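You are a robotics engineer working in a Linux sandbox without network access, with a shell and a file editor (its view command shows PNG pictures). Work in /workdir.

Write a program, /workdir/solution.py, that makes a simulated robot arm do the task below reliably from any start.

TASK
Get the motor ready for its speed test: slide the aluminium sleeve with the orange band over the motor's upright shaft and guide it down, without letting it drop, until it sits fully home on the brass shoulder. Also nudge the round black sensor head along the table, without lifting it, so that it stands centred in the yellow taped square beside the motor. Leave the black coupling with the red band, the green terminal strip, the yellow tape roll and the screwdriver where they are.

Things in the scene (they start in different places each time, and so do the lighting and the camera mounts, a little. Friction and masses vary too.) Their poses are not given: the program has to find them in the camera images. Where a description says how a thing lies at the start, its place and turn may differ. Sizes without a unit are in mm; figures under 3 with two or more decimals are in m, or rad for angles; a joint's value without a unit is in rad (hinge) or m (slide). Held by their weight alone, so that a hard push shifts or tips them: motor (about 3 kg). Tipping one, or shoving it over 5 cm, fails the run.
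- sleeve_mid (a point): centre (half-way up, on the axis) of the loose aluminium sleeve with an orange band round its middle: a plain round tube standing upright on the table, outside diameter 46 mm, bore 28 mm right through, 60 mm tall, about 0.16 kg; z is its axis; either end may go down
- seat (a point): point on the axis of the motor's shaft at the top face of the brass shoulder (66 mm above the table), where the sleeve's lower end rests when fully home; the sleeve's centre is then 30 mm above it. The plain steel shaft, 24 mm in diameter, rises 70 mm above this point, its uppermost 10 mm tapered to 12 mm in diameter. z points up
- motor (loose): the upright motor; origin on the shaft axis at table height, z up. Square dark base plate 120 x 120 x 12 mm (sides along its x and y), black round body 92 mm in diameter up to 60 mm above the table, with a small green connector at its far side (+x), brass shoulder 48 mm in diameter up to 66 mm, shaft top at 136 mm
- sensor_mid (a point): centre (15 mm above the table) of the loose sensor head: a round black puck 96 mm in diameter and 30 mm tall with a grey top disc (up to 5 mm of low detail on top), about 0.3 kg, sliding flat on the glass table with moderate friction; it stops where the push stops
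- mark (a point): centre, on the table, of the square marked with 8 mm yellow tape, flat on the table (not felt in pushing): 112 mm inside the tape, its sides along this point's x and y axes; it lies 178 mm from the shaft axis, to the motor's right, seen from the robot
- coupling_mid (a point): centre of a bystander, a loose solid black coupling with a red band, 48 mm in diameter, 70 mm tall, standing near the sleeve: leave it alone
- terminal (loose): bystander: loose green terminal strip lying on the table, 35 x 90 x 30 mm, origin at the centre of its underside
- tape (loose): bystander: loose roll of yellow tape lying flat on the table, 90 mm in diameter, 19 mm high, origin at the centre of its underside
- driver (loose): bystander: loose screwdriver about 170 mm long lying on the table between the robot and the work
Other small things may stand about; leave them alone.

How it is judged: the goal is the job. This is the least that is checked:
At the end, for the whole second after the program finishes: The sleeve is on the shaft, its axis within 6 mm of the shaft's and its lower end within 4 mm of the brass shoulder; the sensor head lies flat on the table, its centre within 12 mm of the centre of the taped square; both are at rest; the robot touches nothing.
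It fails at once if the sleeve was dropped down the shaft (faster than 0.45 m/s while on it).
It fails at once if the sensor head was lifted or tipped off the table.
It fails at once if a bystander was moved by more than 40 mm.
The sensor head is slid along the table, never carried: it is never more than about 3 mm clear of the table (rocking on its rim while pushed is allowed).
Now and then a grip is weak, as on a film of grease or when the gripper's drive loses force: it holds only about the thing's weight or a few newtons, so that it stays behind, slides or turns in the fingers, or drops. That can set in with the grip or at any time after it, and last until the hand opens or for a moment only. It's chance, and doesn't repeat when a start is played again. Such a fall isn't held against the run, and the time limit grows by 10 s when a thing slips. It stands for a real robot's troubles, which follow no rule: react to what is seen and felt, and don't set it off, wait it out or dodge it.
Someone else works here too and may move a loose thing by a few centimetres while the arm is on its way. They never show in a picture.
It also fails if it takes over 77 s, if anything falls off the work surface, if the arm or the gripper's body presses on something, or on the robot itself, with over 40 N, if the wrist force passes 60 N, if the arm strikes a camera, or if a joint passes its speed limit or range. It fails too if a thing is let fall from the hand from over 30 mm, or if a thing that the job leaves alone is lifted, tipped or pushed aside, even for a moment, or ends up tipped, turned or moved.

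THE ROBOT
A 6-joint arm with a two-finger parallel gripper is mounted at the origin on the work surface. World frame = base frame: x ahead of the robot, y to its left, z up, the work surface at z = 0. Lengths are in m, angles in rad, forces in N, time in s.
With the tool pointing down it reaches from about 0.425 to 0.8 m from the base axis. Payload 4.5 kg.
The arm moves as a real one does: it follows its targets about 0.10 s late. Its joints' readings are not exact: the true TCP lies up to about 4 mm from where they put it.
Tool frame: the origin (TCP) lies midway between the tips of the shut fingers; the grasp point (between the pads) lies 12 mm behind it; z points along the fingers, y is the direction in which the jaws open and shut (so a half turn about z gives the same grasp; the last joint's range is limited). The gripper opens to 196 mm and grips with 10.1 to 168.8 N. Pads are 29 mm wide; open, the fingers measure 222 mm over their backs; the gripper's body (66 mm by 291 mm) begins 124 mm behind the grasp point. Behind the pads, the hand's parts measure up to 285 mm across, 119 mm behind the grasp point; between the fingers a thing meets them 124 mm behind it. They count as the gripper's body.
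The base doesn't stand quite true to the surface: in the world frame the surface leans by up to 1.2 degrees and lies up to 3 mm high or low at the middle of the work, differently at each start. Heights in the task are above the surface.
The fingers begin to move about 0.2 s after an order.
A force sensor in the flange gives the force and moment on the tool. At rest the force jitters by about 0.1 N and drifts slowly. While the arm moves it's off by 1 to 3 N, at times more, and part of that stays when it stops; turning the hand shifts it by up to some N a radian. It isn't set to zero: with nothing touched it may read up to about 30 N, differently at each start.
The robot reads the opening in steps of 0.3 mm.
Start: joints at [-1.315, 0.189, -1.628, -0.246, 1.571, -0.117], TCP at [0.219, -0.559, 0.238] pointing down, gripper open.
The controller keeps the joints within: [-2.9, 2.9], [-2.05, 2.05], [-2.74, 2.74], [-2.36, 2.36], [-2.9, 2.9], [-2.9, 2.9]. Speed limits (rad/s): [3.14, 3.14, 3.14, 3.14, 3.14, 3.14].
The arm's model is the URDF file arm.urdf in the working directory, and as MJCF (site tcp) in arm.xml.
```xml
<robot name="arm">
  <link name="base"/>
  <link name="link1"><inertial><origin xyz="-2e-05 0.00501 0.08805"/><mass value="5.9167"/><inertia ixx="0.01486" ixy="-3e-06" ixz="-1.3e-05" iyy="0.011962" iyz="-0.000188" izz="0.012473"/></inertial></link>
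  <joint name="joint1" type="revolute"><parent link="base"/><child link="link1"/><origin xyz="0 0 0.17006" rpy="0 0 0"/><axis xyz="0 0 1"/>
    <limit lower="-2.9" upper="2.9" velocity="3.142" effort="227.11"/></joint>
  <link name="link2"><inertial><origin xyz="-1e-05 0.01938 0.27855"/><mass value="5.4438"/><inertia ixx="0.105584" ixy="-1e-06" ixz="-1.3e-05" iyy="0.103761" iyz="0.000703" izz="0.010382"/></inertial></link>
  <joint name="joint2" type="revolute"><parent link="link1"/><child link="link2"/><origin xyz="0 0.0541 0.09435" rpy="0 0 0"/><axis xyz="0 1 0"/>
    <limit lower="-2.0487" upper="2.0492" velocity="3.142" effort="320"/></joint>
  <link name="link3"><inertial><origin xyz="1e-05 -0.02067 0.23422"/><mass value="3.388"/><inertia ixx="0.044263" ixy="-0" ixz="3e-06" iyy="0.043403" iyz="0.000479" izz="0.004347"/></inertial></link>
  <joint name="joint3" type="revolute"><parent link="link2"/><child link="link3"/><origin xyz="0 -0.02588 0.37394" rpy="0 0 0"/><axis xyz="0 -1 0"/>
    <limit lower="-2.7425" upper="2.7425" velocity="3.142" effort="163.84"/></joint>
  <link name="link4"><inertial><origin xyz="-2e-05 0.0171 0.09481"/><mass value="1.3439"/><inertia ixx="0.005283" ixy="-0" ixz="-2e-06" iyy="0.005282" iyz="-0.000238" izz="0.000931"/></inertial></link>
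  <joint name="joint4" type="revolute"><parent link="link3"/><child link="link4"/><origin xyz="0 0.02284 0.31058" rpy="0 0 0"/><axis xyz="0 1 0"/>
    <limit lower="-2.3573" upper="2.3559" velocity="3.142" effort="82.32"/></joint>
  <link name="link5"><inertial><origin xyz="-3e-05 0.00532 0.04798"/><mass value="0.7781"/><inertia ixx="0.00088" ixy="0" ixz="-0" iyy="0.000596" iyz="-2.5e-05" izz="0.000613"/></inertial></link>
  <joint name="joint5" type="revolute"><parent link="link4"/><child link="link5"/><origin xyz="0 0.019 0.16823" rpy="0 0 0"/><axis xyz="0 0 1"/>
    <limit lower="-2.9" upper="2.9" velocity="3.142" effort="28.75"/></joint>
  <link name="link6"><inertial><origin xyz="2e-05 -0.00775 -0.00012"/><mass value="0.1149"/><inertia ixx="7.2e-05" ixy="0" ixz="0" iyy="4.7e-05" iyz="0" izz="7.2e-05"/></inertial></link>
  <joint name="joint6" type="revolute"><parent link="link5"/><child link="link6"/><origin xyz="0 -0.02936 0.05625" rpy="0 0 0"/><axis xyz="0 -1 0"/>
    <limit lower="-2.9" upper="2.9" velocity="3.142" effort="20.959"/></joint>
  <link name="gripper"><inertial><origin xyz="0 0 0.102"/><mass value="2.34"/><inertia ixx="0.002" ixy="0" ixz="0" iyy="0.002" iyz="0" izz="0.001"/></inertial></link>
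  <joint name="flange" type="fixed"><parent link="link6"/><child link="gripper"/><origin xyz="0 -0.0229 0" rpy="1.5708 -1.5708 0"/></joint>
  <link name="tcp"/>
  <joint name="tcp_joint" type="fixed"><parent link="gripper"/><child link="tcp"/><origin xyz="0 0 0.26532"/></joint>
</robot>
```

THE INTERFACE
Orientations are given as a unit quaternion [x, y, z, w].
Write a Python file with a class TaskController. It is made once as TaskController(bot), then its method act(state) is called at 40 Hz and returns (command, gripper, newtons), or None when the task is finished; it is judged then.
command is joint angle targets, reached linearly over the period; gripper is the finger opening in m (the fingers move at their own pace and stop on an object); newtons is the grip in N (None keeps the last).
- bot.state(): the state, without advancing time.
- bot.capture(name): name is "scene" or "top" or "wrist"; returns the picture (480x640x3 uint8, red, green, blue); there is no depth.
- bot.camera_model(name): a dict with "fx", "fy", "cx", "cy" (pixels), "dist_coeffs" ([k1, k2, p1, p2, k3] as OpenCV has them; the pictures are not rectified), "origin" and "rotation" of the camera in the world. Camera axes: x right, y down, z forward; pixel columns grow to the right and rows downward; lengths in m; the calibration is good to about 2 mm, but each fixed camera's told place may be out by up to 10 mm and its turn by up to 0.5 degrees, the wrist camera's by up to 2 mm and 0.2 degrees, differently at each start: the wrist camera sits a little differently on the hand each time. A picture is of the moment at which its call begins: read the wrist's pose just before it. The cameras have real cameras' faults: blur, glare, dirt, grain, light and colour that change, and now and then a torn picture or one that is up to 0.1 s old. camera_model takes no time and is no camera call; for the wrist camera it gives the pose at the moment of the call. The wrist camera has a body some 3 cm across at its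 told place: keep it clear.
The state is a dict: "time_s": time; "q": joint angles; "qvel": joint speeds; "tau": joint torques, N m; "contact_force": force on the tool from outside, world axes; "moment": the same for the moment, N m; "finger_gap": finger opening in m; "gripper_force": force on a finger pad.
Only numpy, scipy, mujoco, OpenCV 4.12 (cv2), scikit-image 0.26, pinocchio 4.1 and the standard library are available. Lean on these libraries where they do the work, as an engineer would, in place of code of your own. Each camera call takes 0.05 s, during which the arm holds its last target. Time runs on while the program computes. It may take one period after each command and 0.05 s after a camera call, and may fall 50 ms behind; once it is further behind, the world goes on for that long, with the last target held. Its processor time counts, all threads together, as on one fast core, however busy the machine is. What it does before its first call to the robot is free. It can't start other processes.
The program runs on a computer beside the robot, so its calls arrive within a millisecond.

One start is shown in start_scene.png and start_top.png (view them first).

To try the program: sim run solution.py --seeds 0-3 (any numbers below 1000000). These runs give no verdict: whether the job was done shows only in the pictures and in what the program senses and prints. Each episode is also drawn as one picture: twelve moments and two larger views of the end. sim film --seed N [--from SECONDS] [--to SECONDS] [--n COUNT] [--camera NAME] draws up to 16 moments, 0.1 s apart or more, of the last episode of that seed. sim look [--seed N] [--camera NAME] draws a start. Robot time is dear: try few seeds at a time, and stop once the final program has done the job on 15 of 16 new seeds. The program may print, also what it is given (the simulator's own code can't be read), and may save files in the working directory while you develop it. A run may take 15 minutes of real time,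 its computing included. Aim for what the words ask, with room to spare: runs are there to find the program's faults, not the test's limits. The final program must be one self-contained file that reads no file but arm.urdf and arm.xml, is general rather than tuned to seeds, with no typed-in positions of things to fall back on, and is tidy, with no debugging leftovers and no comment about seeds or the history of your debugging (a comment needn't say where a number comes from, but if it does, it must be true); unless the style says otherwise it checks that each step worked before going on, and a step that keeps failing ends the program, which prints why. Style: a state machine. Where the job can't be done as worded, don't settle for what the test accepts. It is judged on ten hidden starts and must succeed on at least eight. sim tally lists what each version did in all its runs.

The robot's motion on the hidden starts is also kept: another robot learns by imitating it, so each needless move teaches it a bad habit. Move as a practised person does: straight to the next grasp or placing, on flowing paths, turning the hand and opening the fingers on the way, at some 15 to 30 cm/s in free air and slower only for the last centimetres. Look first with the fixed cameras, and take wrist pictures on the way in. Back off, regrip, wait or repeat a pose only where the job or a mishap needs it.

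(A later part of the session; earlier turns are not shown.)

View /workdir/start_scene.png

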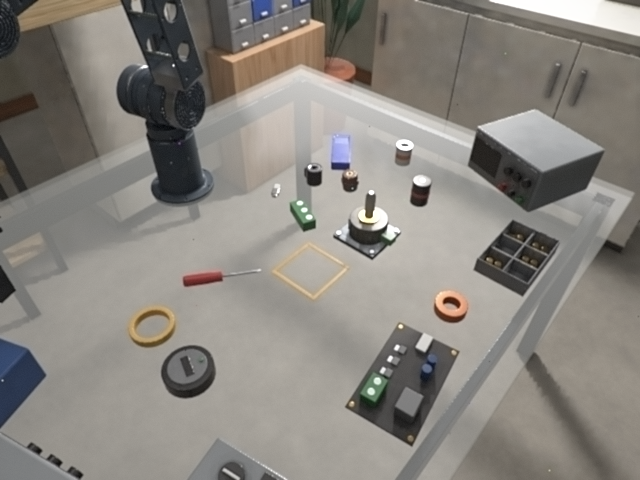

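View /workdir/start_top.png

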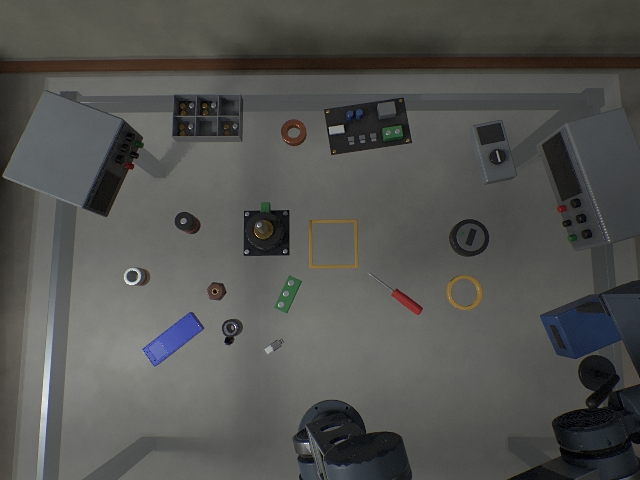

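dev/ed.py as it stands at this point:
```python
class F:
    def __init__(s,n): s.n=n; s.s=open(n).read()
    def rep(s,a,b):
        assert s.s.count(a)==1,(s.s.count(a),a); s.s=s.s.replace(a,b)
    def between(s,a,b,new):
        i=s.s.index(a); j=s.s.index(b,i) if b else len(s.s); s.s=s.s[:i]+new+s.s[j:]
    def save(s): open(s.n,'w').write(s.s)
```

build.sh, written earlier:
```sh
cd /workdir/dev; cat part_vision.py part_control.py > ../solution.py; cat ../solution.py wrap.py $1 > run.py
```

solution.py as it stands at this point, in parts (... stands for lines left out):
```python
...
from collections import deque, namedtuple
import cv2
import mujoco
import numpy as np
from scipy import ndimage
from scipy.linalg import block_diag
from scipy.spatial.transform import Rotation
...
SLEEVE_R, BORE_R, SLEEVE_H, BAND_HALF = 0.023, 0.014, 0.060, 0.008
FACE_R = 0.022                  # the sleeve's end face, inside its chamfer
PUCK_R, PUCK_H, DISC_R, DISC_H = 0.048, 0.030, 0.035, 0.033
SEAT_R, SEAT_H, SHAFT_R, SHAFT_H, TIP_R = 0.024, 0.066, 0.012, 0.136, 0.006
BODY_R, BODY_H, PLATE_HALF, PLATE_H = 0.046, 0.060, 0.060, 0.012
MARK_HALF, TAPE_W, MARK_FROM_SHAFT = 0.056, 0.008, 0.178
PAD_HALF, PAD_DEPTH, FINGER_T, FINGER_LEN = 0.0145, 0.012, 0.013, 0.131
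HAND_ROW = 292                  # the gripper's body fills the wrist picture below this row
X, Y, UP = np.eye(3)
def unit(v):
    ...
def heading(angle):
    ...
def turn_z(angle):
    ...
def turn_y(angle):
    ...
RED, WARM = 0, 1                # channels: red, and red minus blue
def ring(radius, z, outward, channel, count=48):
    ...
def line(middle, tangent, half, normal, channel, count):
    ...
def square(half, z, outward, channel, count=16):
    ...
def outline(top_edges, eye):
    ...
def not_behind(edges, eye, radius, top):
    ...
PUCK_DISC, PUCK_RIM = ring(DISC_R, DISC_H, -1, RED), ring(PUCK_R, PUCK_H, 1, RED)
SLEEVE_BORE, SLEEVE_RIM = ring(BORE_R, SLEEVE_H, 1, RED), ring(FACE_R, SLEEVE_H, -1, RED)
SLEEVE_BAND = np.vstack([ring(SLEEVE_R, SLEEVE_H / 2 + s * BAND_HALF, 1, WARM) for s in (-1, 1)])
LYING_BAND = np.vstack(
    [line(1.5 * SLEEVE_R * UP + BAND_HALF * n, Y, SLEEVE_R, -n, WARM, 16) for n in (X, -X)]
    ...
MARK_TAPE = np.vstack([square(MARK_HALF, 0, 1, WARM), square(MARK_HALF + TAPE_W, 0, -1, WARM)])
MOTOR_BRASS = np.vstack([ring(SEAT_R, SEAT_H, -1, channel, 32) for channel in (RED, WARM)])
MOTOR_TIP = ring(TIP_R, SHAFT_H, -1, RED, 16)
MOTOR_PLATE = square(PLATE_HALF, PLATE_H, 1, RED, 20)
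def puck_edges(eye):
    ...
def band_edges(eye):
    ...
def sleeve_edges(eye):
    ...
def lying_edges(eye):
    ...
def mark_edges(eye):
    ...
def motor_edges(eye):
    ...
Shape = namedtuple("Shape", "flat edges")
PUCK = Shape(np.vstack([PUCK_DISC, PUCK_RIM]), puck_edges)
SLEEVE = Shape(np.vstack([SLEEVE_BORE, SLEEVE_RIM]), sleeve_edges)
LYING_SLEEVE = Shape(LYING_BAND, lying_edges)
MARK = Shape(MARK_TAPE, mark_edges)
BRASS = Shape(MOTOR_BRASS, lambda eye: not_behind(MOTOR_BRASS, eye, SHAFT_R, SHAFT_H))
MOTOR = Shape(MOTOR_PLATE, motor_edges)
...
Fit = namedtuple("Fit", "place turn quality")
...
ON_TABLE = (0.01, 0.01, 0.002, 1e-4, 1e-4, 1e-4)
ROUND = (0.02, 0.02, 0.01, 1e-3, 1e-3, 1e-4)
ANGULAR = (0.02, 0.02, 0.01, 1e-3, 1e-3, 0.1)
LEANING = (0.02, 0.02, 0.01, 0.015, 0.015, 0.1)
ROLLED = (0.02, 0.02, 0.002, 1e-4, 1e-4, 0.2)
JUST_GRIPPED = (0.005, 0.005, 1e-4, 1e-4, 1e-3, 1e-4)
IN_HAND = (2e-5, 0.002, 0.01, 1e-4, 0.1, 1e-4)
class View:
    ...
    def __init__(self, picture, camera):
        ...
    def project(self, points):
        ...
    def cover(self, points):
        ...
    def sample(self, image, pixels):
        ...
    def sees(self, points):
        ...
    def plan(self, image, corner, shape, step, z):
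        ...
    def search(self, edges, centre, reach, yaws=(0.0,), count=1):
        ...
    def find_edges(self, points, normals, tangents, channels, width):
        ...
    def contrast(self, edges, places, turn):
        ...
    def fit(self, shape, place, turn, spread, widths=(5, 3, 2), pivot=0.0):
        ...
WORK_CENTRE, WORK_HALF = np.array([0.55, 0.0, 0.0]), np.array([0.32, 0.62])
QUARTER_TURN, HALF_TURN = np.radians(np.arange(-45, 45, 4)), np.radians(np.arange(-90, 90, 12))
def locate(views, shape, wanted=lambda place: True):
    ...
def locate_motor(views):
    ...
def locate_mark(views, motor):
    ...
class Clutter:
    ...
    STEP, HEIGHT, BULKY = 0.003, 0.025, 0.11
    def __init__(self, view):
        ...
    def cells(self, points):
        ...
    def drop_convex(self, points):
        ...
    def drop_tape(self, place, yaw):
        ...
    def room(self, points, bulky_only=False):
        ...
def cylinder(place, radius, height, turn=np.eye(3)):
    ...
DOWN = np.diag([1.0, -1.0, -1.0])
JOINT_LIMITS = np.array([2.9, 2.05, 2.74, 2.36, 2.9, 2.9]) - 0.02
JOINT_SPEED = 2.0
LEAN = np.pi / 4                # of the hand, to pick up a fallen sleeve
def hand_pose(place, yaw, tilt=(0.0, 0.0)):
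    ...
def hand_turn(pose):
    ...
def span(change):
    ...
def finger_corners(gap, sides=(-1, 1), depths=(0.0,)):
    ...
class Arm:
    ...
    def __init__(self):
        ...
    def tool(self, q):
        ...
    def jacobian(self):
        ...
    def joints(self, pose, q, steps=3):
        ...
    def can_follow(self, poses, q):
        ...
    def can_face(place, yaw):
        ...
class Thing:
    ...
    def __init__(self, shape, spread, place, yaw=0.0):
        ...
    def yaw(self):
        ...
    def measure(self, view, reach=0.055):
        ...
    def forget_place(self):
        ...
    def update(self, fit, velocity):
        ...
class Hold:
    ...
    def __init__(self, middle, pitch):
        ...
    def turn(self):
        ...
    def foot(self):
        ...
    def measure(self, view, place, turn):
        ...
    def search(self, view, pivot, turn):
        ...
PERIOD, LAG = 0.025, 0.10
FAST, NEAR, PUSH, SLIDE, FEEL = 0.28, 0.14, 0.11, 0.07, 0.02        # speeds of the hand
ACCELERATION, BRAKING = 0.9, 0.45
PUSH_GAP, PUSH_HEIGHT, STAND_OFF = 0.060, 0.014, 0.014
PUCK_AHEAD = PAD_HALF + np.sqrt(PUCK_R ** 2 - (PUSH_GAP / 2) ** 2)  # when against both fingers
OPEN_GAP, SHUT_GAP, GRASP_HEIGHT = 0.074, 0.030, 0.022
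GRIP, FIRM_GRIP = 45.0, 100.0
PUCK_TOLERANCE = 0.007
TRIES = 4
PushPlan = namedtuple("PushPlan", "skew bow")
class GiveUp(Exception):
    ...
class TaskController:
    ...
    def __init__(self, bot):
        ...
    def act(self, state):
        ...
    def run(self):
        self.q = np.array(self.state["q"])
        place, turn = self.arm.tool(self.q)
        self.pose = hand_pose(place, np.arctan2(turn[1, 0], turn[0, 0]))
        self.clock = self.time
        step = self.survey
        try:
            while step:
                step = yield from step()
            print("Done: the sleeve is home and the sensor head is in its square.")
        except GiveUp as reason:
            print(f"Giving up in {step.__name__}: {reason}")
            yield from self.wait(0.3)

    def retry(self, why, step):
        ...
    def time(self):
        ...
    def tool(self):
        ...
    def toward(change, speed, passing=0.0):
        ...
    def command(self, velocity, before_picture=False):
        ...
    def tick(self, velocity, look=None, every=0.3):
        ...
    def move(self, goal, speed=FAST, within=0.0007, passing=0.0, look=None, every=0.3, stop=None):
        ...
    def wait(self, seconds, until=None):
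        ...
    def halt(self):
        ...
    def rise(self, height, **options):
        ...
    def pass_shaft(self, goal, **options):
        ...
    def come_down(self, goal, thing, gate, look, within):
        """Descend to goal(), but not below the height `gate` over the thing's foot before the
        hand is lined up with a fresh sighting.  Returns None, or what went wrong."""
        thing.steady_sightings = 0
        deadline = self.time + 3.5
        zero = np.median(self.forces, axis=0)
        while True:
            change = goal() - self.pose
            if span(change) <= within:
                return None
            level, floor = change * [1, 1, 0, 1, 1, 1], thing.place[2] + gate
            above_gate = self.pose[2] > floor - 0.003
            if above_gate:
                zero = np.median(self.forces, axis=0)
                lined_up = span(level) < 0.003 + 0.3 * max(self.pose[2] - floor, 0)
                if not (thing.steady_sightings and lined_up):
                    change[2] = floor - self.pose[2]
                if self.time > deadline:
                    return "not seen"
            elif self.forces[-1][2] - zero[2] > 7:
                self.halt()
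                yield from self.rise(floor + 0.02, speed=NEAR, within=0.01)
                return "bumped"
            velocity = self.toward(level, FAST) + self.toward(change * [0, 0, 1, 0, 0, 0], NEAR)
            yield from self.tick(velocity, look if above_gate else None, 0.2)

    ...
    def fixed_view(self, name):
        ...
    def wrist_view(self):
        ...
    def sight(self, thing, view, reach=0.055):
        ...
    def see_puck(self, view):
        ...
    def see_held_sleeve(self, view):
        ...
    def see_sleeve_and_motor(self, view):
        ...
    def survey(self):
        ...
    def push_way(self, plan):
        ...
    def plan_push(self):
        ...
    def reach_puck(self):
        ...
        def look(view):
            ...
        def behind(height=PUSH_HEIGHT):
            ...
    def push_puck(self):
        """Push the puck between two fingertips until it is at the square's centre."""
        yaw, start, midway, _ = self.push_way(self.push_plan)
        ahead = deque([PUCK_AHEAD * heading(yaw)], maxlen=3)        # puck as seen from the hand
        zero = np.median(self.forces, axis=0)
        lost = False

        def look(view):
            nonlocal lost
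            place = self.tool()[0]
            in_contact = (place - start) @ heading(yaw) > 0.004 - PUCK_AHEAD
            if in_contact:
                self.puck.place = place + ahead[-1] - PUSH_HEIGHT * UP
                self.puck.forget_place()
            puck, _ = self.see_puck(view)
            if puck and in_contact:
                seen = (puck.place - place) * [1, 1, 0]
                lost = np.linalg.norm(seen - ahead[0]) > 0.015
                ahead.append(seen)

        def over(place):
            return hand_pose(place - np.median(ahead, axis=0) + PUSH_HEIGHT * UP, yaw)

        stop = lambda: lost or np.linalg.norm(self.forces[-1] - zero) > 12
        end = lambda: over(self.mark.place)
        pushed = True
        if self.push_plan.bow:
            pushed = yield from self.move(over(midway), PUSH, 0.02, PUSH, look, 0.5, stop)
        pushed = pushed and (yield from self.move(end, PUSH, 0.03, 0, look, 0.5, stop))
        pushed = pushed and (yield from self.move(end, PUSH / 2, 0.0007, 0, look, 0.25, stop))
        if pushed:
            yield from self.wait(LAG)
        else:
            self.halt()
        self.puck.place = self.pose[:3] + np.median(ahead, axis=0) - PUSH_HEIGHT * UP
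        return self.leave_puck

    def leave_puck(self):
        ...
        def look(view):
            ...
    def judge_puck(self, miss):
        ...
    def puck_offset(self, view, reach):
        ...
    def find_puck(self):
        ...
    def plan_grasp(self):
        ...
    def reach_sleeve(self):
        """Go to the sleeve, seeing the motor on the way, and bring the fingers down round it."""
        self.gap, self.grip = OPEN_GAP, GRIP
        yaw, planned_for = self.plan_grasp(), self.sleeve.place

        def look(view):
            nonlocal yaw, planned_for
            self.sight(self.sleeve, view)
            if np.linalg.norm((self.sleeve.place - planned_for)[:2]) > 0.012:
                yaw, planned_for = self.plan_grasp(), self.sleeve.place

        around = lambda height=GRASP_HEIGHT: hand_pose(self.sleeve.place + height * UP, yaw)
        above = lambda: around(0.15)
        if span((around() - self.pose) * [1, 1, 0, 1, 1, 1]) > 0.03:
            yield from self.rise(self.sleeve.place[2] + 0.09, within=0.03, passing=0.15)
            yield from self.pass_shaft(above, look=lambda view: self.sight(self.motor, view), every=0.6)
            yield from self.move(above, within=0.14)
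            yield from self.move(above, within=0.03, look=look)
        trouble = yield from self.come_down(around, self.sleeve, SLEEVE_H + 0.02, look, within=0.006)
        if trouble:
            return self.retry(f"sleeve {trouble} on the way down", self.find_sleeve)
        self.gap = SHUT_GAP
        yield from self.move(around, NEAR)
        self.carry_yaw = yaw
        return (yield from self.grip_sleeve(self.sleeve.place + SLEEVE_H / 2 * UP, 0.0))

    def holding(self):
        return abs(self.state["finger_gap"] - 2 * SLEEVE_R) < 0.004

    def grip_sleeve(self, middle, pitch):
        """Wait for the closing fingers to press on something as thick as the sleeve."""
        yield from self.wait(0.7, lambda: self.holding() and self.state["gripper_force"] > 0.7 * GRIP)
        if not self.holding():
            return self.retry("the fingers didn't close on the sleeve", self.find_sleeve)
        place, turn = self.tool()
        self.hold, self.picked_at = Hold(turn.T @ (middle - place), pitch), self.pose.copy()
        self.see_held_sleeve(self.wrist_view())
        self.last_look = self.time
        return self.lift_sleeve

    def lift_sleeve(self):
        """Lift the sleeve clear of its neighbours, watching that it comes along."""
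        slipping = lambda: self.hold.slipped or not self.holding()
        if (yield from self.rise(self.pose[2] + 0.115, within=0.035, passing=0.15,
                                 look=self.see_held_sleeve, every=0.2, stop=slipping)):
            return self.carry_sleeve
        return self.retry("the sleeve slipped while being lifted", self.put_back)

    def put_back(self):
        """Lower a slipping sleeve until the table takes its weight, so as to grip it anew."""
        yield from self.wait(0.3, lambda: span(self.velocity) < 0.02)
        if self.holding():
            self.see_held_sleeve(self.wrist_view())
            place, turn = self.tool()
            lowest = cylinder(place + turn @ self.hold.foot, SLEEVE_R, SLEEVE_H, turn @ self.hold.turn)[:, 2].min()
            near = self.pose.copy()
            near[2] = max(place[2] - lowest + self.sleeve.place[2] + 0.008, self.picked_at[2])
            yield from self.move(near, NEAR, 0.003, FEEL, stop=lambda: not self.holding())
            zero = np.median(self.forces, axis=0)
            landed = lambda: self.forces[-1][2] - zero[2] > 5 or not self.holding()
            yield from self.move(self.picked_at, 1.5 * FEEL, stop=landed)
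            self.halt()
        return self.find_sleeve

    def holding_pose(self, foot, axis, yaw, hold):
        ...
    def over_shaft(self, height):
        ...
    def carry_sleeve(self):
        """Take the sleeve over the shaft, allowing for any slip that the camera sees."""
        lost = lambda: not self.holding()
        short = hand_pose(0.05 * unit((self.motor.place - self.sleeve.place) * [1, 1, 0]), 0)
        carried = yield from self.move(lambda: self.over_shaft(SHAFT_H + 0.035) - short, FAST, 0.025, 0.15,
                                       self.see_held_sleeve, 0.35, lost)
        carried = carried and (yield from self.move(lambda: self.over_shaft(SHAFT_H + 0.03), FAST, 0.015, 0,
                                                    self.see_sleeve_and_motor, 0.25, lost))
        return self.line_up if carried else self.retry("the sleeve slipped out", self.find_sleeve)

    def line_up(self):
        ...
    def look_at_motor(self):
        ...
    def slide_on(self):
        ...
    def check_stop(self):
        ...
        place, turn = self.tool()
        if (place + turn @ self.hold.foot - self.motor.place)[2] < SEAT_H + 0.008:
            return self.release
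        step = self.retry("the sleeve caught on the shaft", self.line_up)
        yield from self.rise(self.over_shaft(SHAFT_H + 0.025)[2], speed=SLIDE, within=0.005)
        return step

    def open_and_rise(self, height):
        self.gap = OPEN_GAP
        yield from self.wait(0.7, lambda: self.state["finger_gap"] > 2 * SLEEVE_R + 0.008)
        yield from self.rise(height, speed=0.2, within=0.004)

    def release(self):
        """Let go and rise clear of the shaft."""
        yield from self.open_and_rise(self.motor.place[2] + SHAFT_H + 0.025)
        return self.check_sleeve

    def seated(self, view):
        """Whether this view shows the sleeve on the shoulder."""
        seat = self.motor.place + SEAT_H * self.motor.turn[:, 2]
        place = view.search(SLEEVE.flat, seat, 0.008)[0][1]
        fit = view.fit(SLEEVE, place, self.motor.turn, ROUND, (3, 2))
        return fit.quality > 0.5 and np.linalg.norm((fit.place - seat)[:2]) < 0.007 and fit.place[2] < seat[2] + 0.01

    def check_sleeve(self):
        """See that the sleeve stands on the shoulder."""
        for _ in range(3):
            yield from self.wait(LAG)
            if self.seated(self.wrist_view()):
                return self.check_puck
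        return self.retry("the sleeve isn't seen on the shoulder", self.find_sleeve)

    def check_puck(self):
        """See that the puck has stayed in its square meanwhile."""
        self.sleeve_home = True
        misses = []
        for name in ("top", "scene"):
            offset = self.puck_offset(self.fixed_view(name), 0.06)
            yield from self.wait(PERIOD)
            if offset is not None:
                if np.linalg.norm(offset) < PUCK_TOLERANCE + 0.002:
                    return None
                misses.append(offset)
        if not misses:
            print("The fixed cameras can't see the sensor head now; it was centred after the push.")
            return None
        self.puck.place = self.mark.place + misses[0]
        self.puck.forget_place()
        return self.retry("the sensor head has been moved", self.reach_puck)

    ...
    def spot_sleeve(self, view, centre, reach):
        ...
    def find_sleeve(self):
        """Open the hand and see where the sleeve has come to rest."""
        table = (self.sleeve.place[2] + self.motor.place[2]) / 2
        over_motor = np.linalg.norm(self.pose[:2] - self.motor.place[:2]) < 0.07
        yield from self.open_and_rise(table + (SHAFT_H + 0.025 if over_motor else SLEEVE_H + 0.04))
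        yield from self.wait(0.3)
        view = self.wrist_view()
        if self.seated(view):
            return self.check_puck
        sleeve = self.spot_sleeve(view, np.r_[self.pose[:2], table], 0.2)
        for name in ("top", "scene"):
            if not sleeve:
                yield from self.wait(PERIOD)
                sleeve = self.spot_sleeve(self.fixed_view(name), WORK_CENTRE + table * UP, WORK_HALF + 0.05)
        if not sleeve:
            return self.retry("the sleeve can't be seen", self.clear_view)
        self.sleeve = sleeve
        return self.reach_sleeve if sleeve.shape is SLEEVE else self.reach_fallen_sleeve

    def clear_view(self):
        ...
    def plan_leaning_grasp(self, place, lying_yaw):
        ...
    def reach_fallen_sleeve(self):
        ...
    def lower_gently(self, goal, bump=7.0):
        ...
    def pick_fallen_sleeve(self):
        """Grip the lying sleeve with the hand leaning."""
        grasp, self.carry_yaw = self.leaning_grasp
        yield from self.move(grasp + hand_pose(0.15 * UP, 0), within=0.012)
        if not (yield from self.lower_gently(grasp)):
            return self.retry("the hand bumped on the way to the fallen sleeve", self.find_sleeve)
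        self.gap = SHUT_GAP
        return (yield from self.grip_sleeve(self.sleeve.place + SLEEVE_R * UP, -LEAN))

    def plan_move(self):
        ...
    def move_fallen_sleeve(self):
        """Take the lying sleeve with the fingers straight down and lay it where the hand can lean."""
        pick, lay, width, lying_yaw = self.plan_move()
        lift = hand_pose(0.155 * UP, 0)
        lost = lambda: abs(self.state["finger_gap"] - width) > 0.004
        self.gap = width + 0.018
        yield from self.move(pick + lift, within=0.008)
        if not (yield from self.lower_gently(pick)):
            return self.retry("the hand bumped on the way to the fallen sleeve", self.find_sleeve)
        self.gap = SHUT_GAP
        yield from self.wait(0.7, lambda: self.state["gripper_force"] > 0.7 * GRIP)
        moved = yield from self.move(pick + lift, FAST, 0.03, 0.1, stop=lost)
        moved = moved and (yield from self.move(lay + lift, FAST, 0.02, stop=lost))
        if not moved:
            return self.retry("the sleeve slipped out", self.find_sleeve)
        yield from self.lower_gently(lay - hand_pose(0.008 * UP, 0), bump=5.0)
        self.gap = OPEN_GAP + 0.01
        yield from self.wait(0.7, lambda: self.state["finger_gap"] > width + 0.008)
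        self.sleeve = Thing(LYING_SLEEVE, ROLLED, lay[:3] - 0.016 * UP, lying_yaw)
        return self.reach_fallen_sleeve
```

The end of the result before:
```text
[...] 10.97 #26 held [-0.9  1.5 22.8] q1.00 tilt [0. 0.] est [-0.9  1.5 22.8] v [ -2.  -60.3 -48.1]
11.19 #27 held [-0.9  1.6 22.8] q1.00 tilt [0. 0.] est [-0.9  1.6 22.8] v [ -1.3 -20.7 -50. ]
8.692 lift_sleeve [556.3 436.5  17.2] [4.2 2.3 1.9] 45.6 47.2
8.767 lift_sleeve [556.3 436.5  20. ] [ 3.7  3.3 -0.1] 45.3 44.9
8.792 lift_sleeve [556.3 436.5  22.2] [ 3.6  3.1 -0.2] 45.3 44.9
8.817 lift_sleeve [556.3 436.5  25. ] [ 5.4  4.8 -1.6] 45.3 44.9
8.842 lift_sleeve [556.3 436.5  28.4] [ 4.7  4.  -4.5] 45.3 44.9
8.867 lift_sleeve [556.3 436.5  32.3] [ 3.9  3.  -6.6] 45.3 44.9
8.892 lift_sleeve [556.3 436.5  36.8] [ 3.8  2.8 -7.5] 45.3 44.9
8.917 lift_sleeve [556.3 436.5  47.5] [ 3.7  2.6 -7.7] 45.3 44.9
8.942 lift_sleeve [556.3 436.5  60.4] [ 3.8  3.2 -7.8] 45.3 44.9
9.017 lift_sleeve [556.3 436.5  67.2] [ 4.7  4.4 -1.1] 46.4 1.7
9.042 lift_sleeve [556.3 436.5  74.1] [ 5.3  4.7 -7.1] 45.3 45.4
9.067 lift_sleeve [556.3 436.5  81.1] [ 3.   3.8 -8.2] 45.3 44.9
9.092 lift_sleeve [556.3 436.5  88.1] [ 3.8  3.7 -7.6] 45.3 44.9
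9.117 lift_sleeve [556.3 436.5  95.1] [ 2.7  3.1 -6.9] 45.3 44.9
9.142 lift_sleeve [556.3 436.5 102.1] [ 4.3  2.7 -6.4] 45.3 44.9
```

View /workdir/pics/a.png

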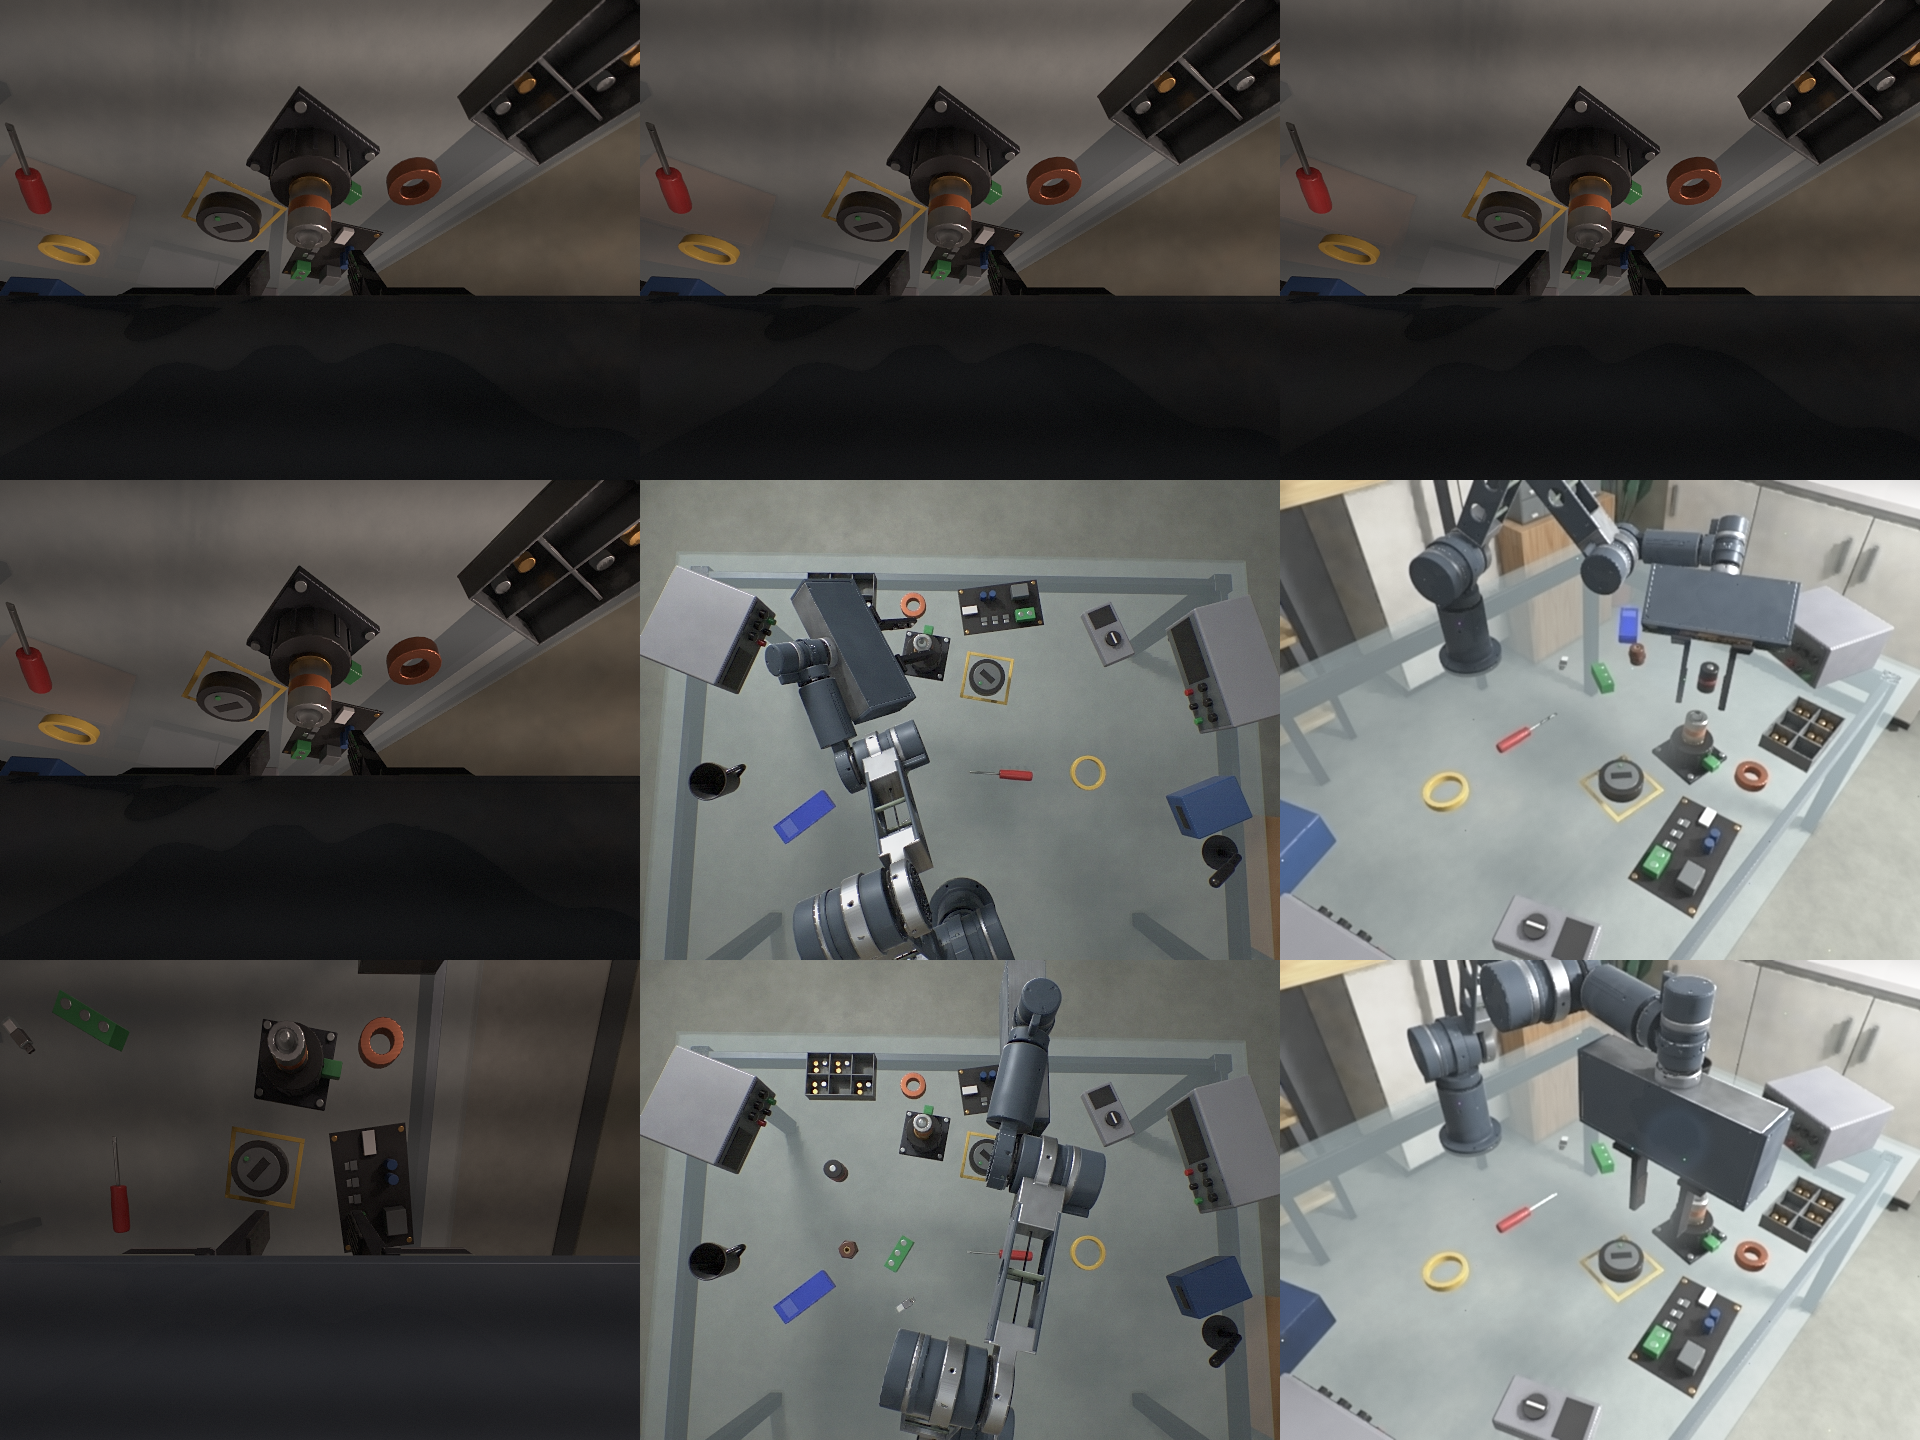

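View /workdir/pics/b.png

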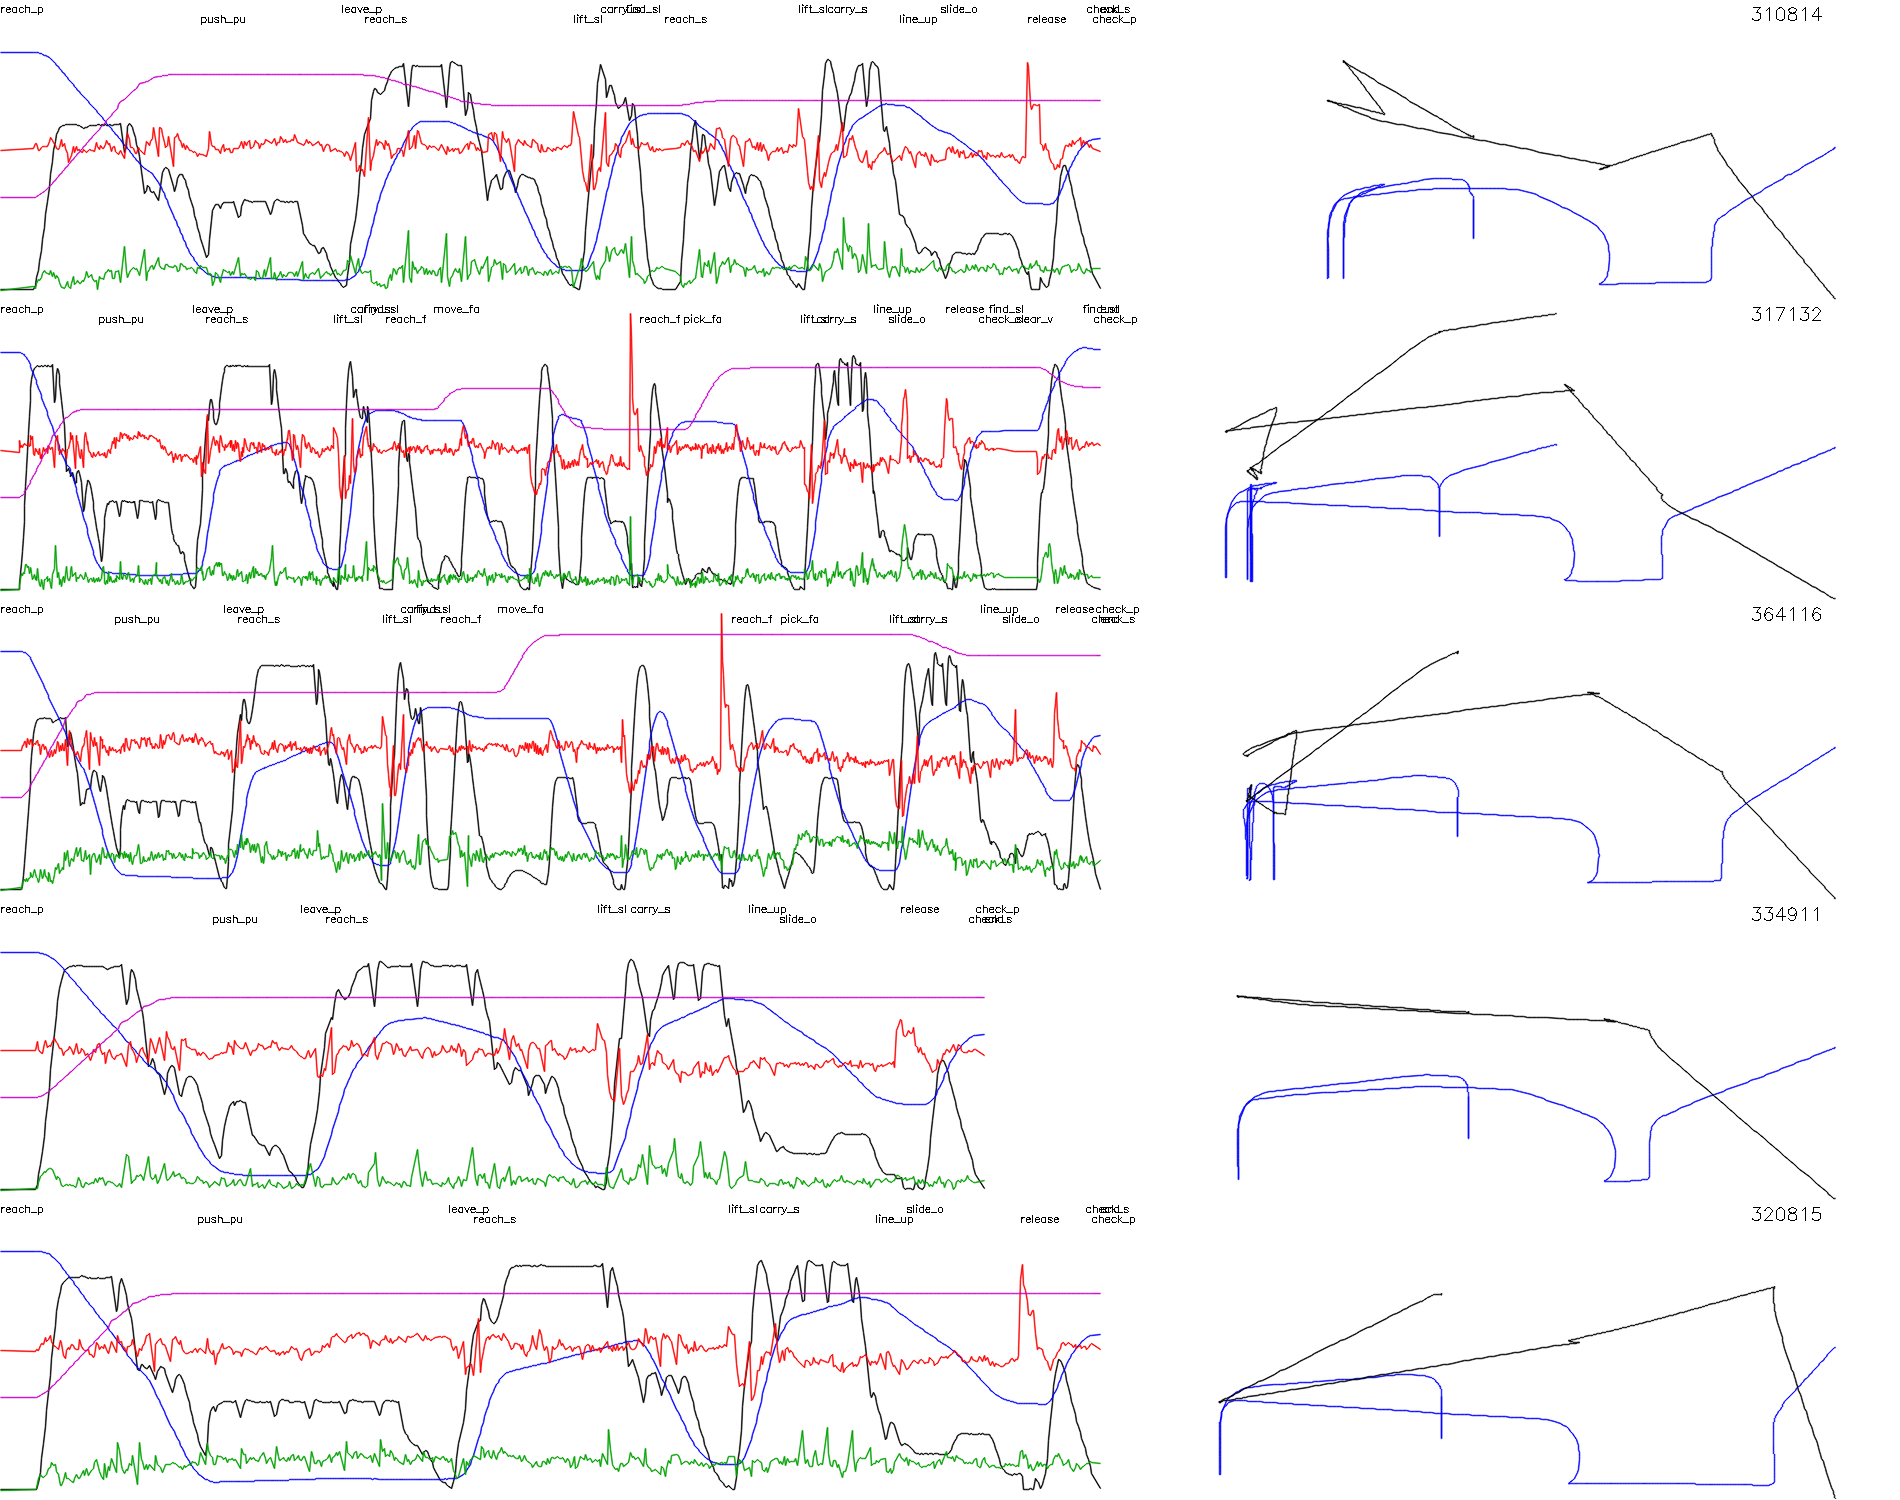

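```bash
cd /workdir/dev; python - <<'E'
from ed import F
c=F('part_control.py')
c.rep("""{reason}")
            yield from self.wait(0.3)
""","""{reason}")
""")
c.between("    def seated(self, view):","    def check_puck",'''    def seated(self, view, camera_error=0.0):
        """Whether this view shows the sleeve on the shoulder."""
        seat, slack = self.motor.place + SEAT_H * self.motor.turn[:, 2], 0.007 + camera_error
        place = view.search(SLEEVE.flat, seat, slack)[0][1]
        fit = view.fit(SLEEVE, place, self.motor.turn, ON_TABLE if camera_error else ROUND, (3, 2))
        return fit.quality > 0.55 and np.linalg.norm((fit.place - seat)[:2]) < slack and fit.place[2] < seat[2] + 0.01

    def check_sleeve(self):
        """See that the sleeve stands on the shoulder."""
        for name in ("wrist", "wrist", "top", "scene"):
            yield from self.wait(LAG)
            if self.seated(self.wrist_view()) if name == "wrist" else self.seated(self.fixed_view(name), 0.015):
                return self.check_puck
        return self.retry("the sleeve isn't seen on the shoulder", self.find_sleeve)

''')
c.rep("""        self.carry_yaw = yaw
        return (yield from self.grip_sleeve(self.sleeve.place + SLEEVE_H / 2 * UP, 0.0))
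""","""        self.carry_yaw = yaw
        return self.grip_sleeve
""")
c.rep("""        self.gap = SHUT_GAP
        return (yield from self.grip_sleeve(self.sleeve.place + SLEEVE_R * UP, -LEAN))
""","""        return self.grip_sleeve
""")
c.between("    def grip_sleeve(self","    def lift_sleeve",'''    def firm(self):
        return self.state["gripper_force"] > 0.6 * GRIP

    def grip_sleeve(self):
        """Close the fingers and see that they press firmly on something as thick as the sleeve."""
        self.gap = SHUT_GAP
        yield from self.wait(0.7, lambda: self.holding() and self.firm())
        if not self.holding():
            return self.retry("the fingers didn't close on the sleeve", self.find_sleeve)
        if not self.firm():
            step = self.retry("the grip is weak", self.grip_sleeve)
            yield from self.open_fingers()
            return step
        middle, pitch = (SLEEVE_H / 2, 0.0) if self.sleeve.shape is SLEEVE else (SLEEVE_R, -LEAN)
        place, turn = self.tool()
        self.hold = Hold(turn.T @ (self.sleeve.place + middle * UP - place), pitch)
        self.picked_at = self.pose.copy()
        self.see_held_sleeve(self.wrist_view())
        self.last_look = self.time
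        return self.lift_sleeve

''')
c.rep("""        yield from self.wait(0.3, lambda: span(self.velocity) < 0.02)
""","""        self.halt()
        yield from self.wait(LAG)
""")
c.between("    def open_and_rise(","    def release(",'''    def open_fingers(self, width=2 * SLEEVE_R):
        self.gap = max(OPEN_GAP, width + 0.02)
        yield from self.wait(0.7, lambda: self.state["finger_gap"] > width + 0.008)

''')
c.rep("        yield from self.open_and_rise(self.motor.place[2] + SHAFT_H + 0.025)\n","        yield from self.open_fingers()\n        yield from self.rise(self.motor.place[2] + SHAFT_H + 0.025, speed=0.2, within=0.004)\n")
c.rep("        yield from self.open_and_rise(table + (SHAFT_H + 0.025 if over_motor else SLEEVE_H + 0.04))\n","        yield from self.open_fingers()\n        yield from self.rise(table + (SHAFT_H + 0.025 if over_motor else SLEEVE_H + 0.04), within=0.004)\n")
c.rep("""        self.gap = OPEN_GAP + 0.01
        yield from self.wait(0.7, lambda: self.state["finger_gap"] > width + 0.008)
""","""        yield from self.open_fingers(width)
""")
c.rep("""wait(0.7, lambda: self.state["gripper_force"] > 0.7 * GRIP)""","wait(0.7, self.firm)")
c.rep("self.see_held_sleeve, 0.35, lost)","self.see_held_sleeve, 0.45, lost)")
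c.rep("PUSH, 0.02, PUSH, look, 0.5, stop)","PUSH, 0.02, PUSH, look, 0.7, stop)")
c.rep("PUSH, 0.03, 0, look, 0.5, stop)","PUSH, 0.03, 0, look, 0.7, stop)")
c.save()
E
t(){ (cat inj.py; echo "PHASE,DELAY,DUR,GAP=$1") > i.py; sh build.sh i.py; (cd ..; echo "== $1"; sim run dev/run.py --seeds $2); }; t "'lift_sleeve',-1,1.15,0.047" 16; t "'carry_sleeve',0.1,0.1,0.047" 17;  t "'slide_on',0.5,0.3,0.047" 18
```

```text
== 'lift_sleeve',-1,1.15,0.047
seed 16: ran (21.04 s, 0.49 s of it while the program computed)
  peaks (forces smoothed over 0.04 s; joint_speed as a share of its limit): {'wrist_N': 11.76, 'joint_speed': 0.51}; upsets: ['sleeve was moved 20 mm at 7.3 s']
  printed:
    10.0 s: the sleeve slipped while being lifted; going to put_back
    Done: the sleeve is home and the sensor head is in its square.
    key 327314 reach_puck@0.0 push_puck@2.9 leave_puck@5.8 reach_sleeve@6.1 grip_sleeve@9.3 lift_sleeve@9.5 put_back@9.9 find_sleeve@11.1 reach_sleeve@12.4 grip_sleeve@14.4 lift_sleeve@14.6 carry_sleeve@15.1 line_up@16.4 slide_on@16.8 release@18.5 check_sleeve@19.5 check_puck@19.6 end@19.7
seed 16 drawn, picture: /workdir/pics/film_36_16.png
1 run
== 'carry_sleeve',0.1,0.1,0.047
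seed 17: ran (16.7 s, 0.4 s of it while the program computed)
  peaks (forces smoothed over 0.04 s; joint_speed as a share of its limit): {'wrist_N': 7.68, 'joint_speed': 0.43}
  printed:
    Done: the sleeve is home and the sensor head is in its square.
    key 345936 reach_puck@0.0 push_puck@2.8 leave_puck@5.9 reach_sleeve@6.3 grip_sleeve@9.7 lift_sleeve@9.9 carry_sleeve@10.3 line_up@12.0 slide_on@12.6 release@14.2 check_sleeve@15.2 check_puck@15.3 end@15.4
seed 17 drawn, picture: /workdir/pics/film_37_17.png
1 run
== 'slide_on',0.5,0.3,0.047
seed 18: ran (23.6 s, 0.42 s of it while the program computed)
  peaks (forces smoothed over 0.04 s; joint_speed as a share of its limit): {'wrist_N': 27.47, 'joint_speed': 0.61}; upsets: ['sleeve was moved 35 mm at 7.3 s']
  printed:
    12.9 s: the sleeve caught on the shaft; going to line_up
    16.0 s: the sleeve caught on the shaft; going to line_up
    19.1 s: the sleeve caught on the shaft; going to line_up
    Giving up in check_stop: the sleeve caught on the shaft (4 times)
    key 317046 reach_puck@0.0 push_puck@3.1 leave_puck@5.6 reach_sleeve@6.0 grip_sleeve@9.3 lift_sleeve@9.5 carry_sleeve@9.9 line_up@11.3 slide_on@11.7 check_stop@12.8 line_up@14.2 slide_on@14.4 check_stop@15.8 line_up@17.3 slide_on@17.6 check_stop@18.9 line_up@20.4 slide_on@20.7 check_stop@22.1 end@22.2
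seed 18 drawn, picture: /workdir/pics/film_38_18.png
1 run
```

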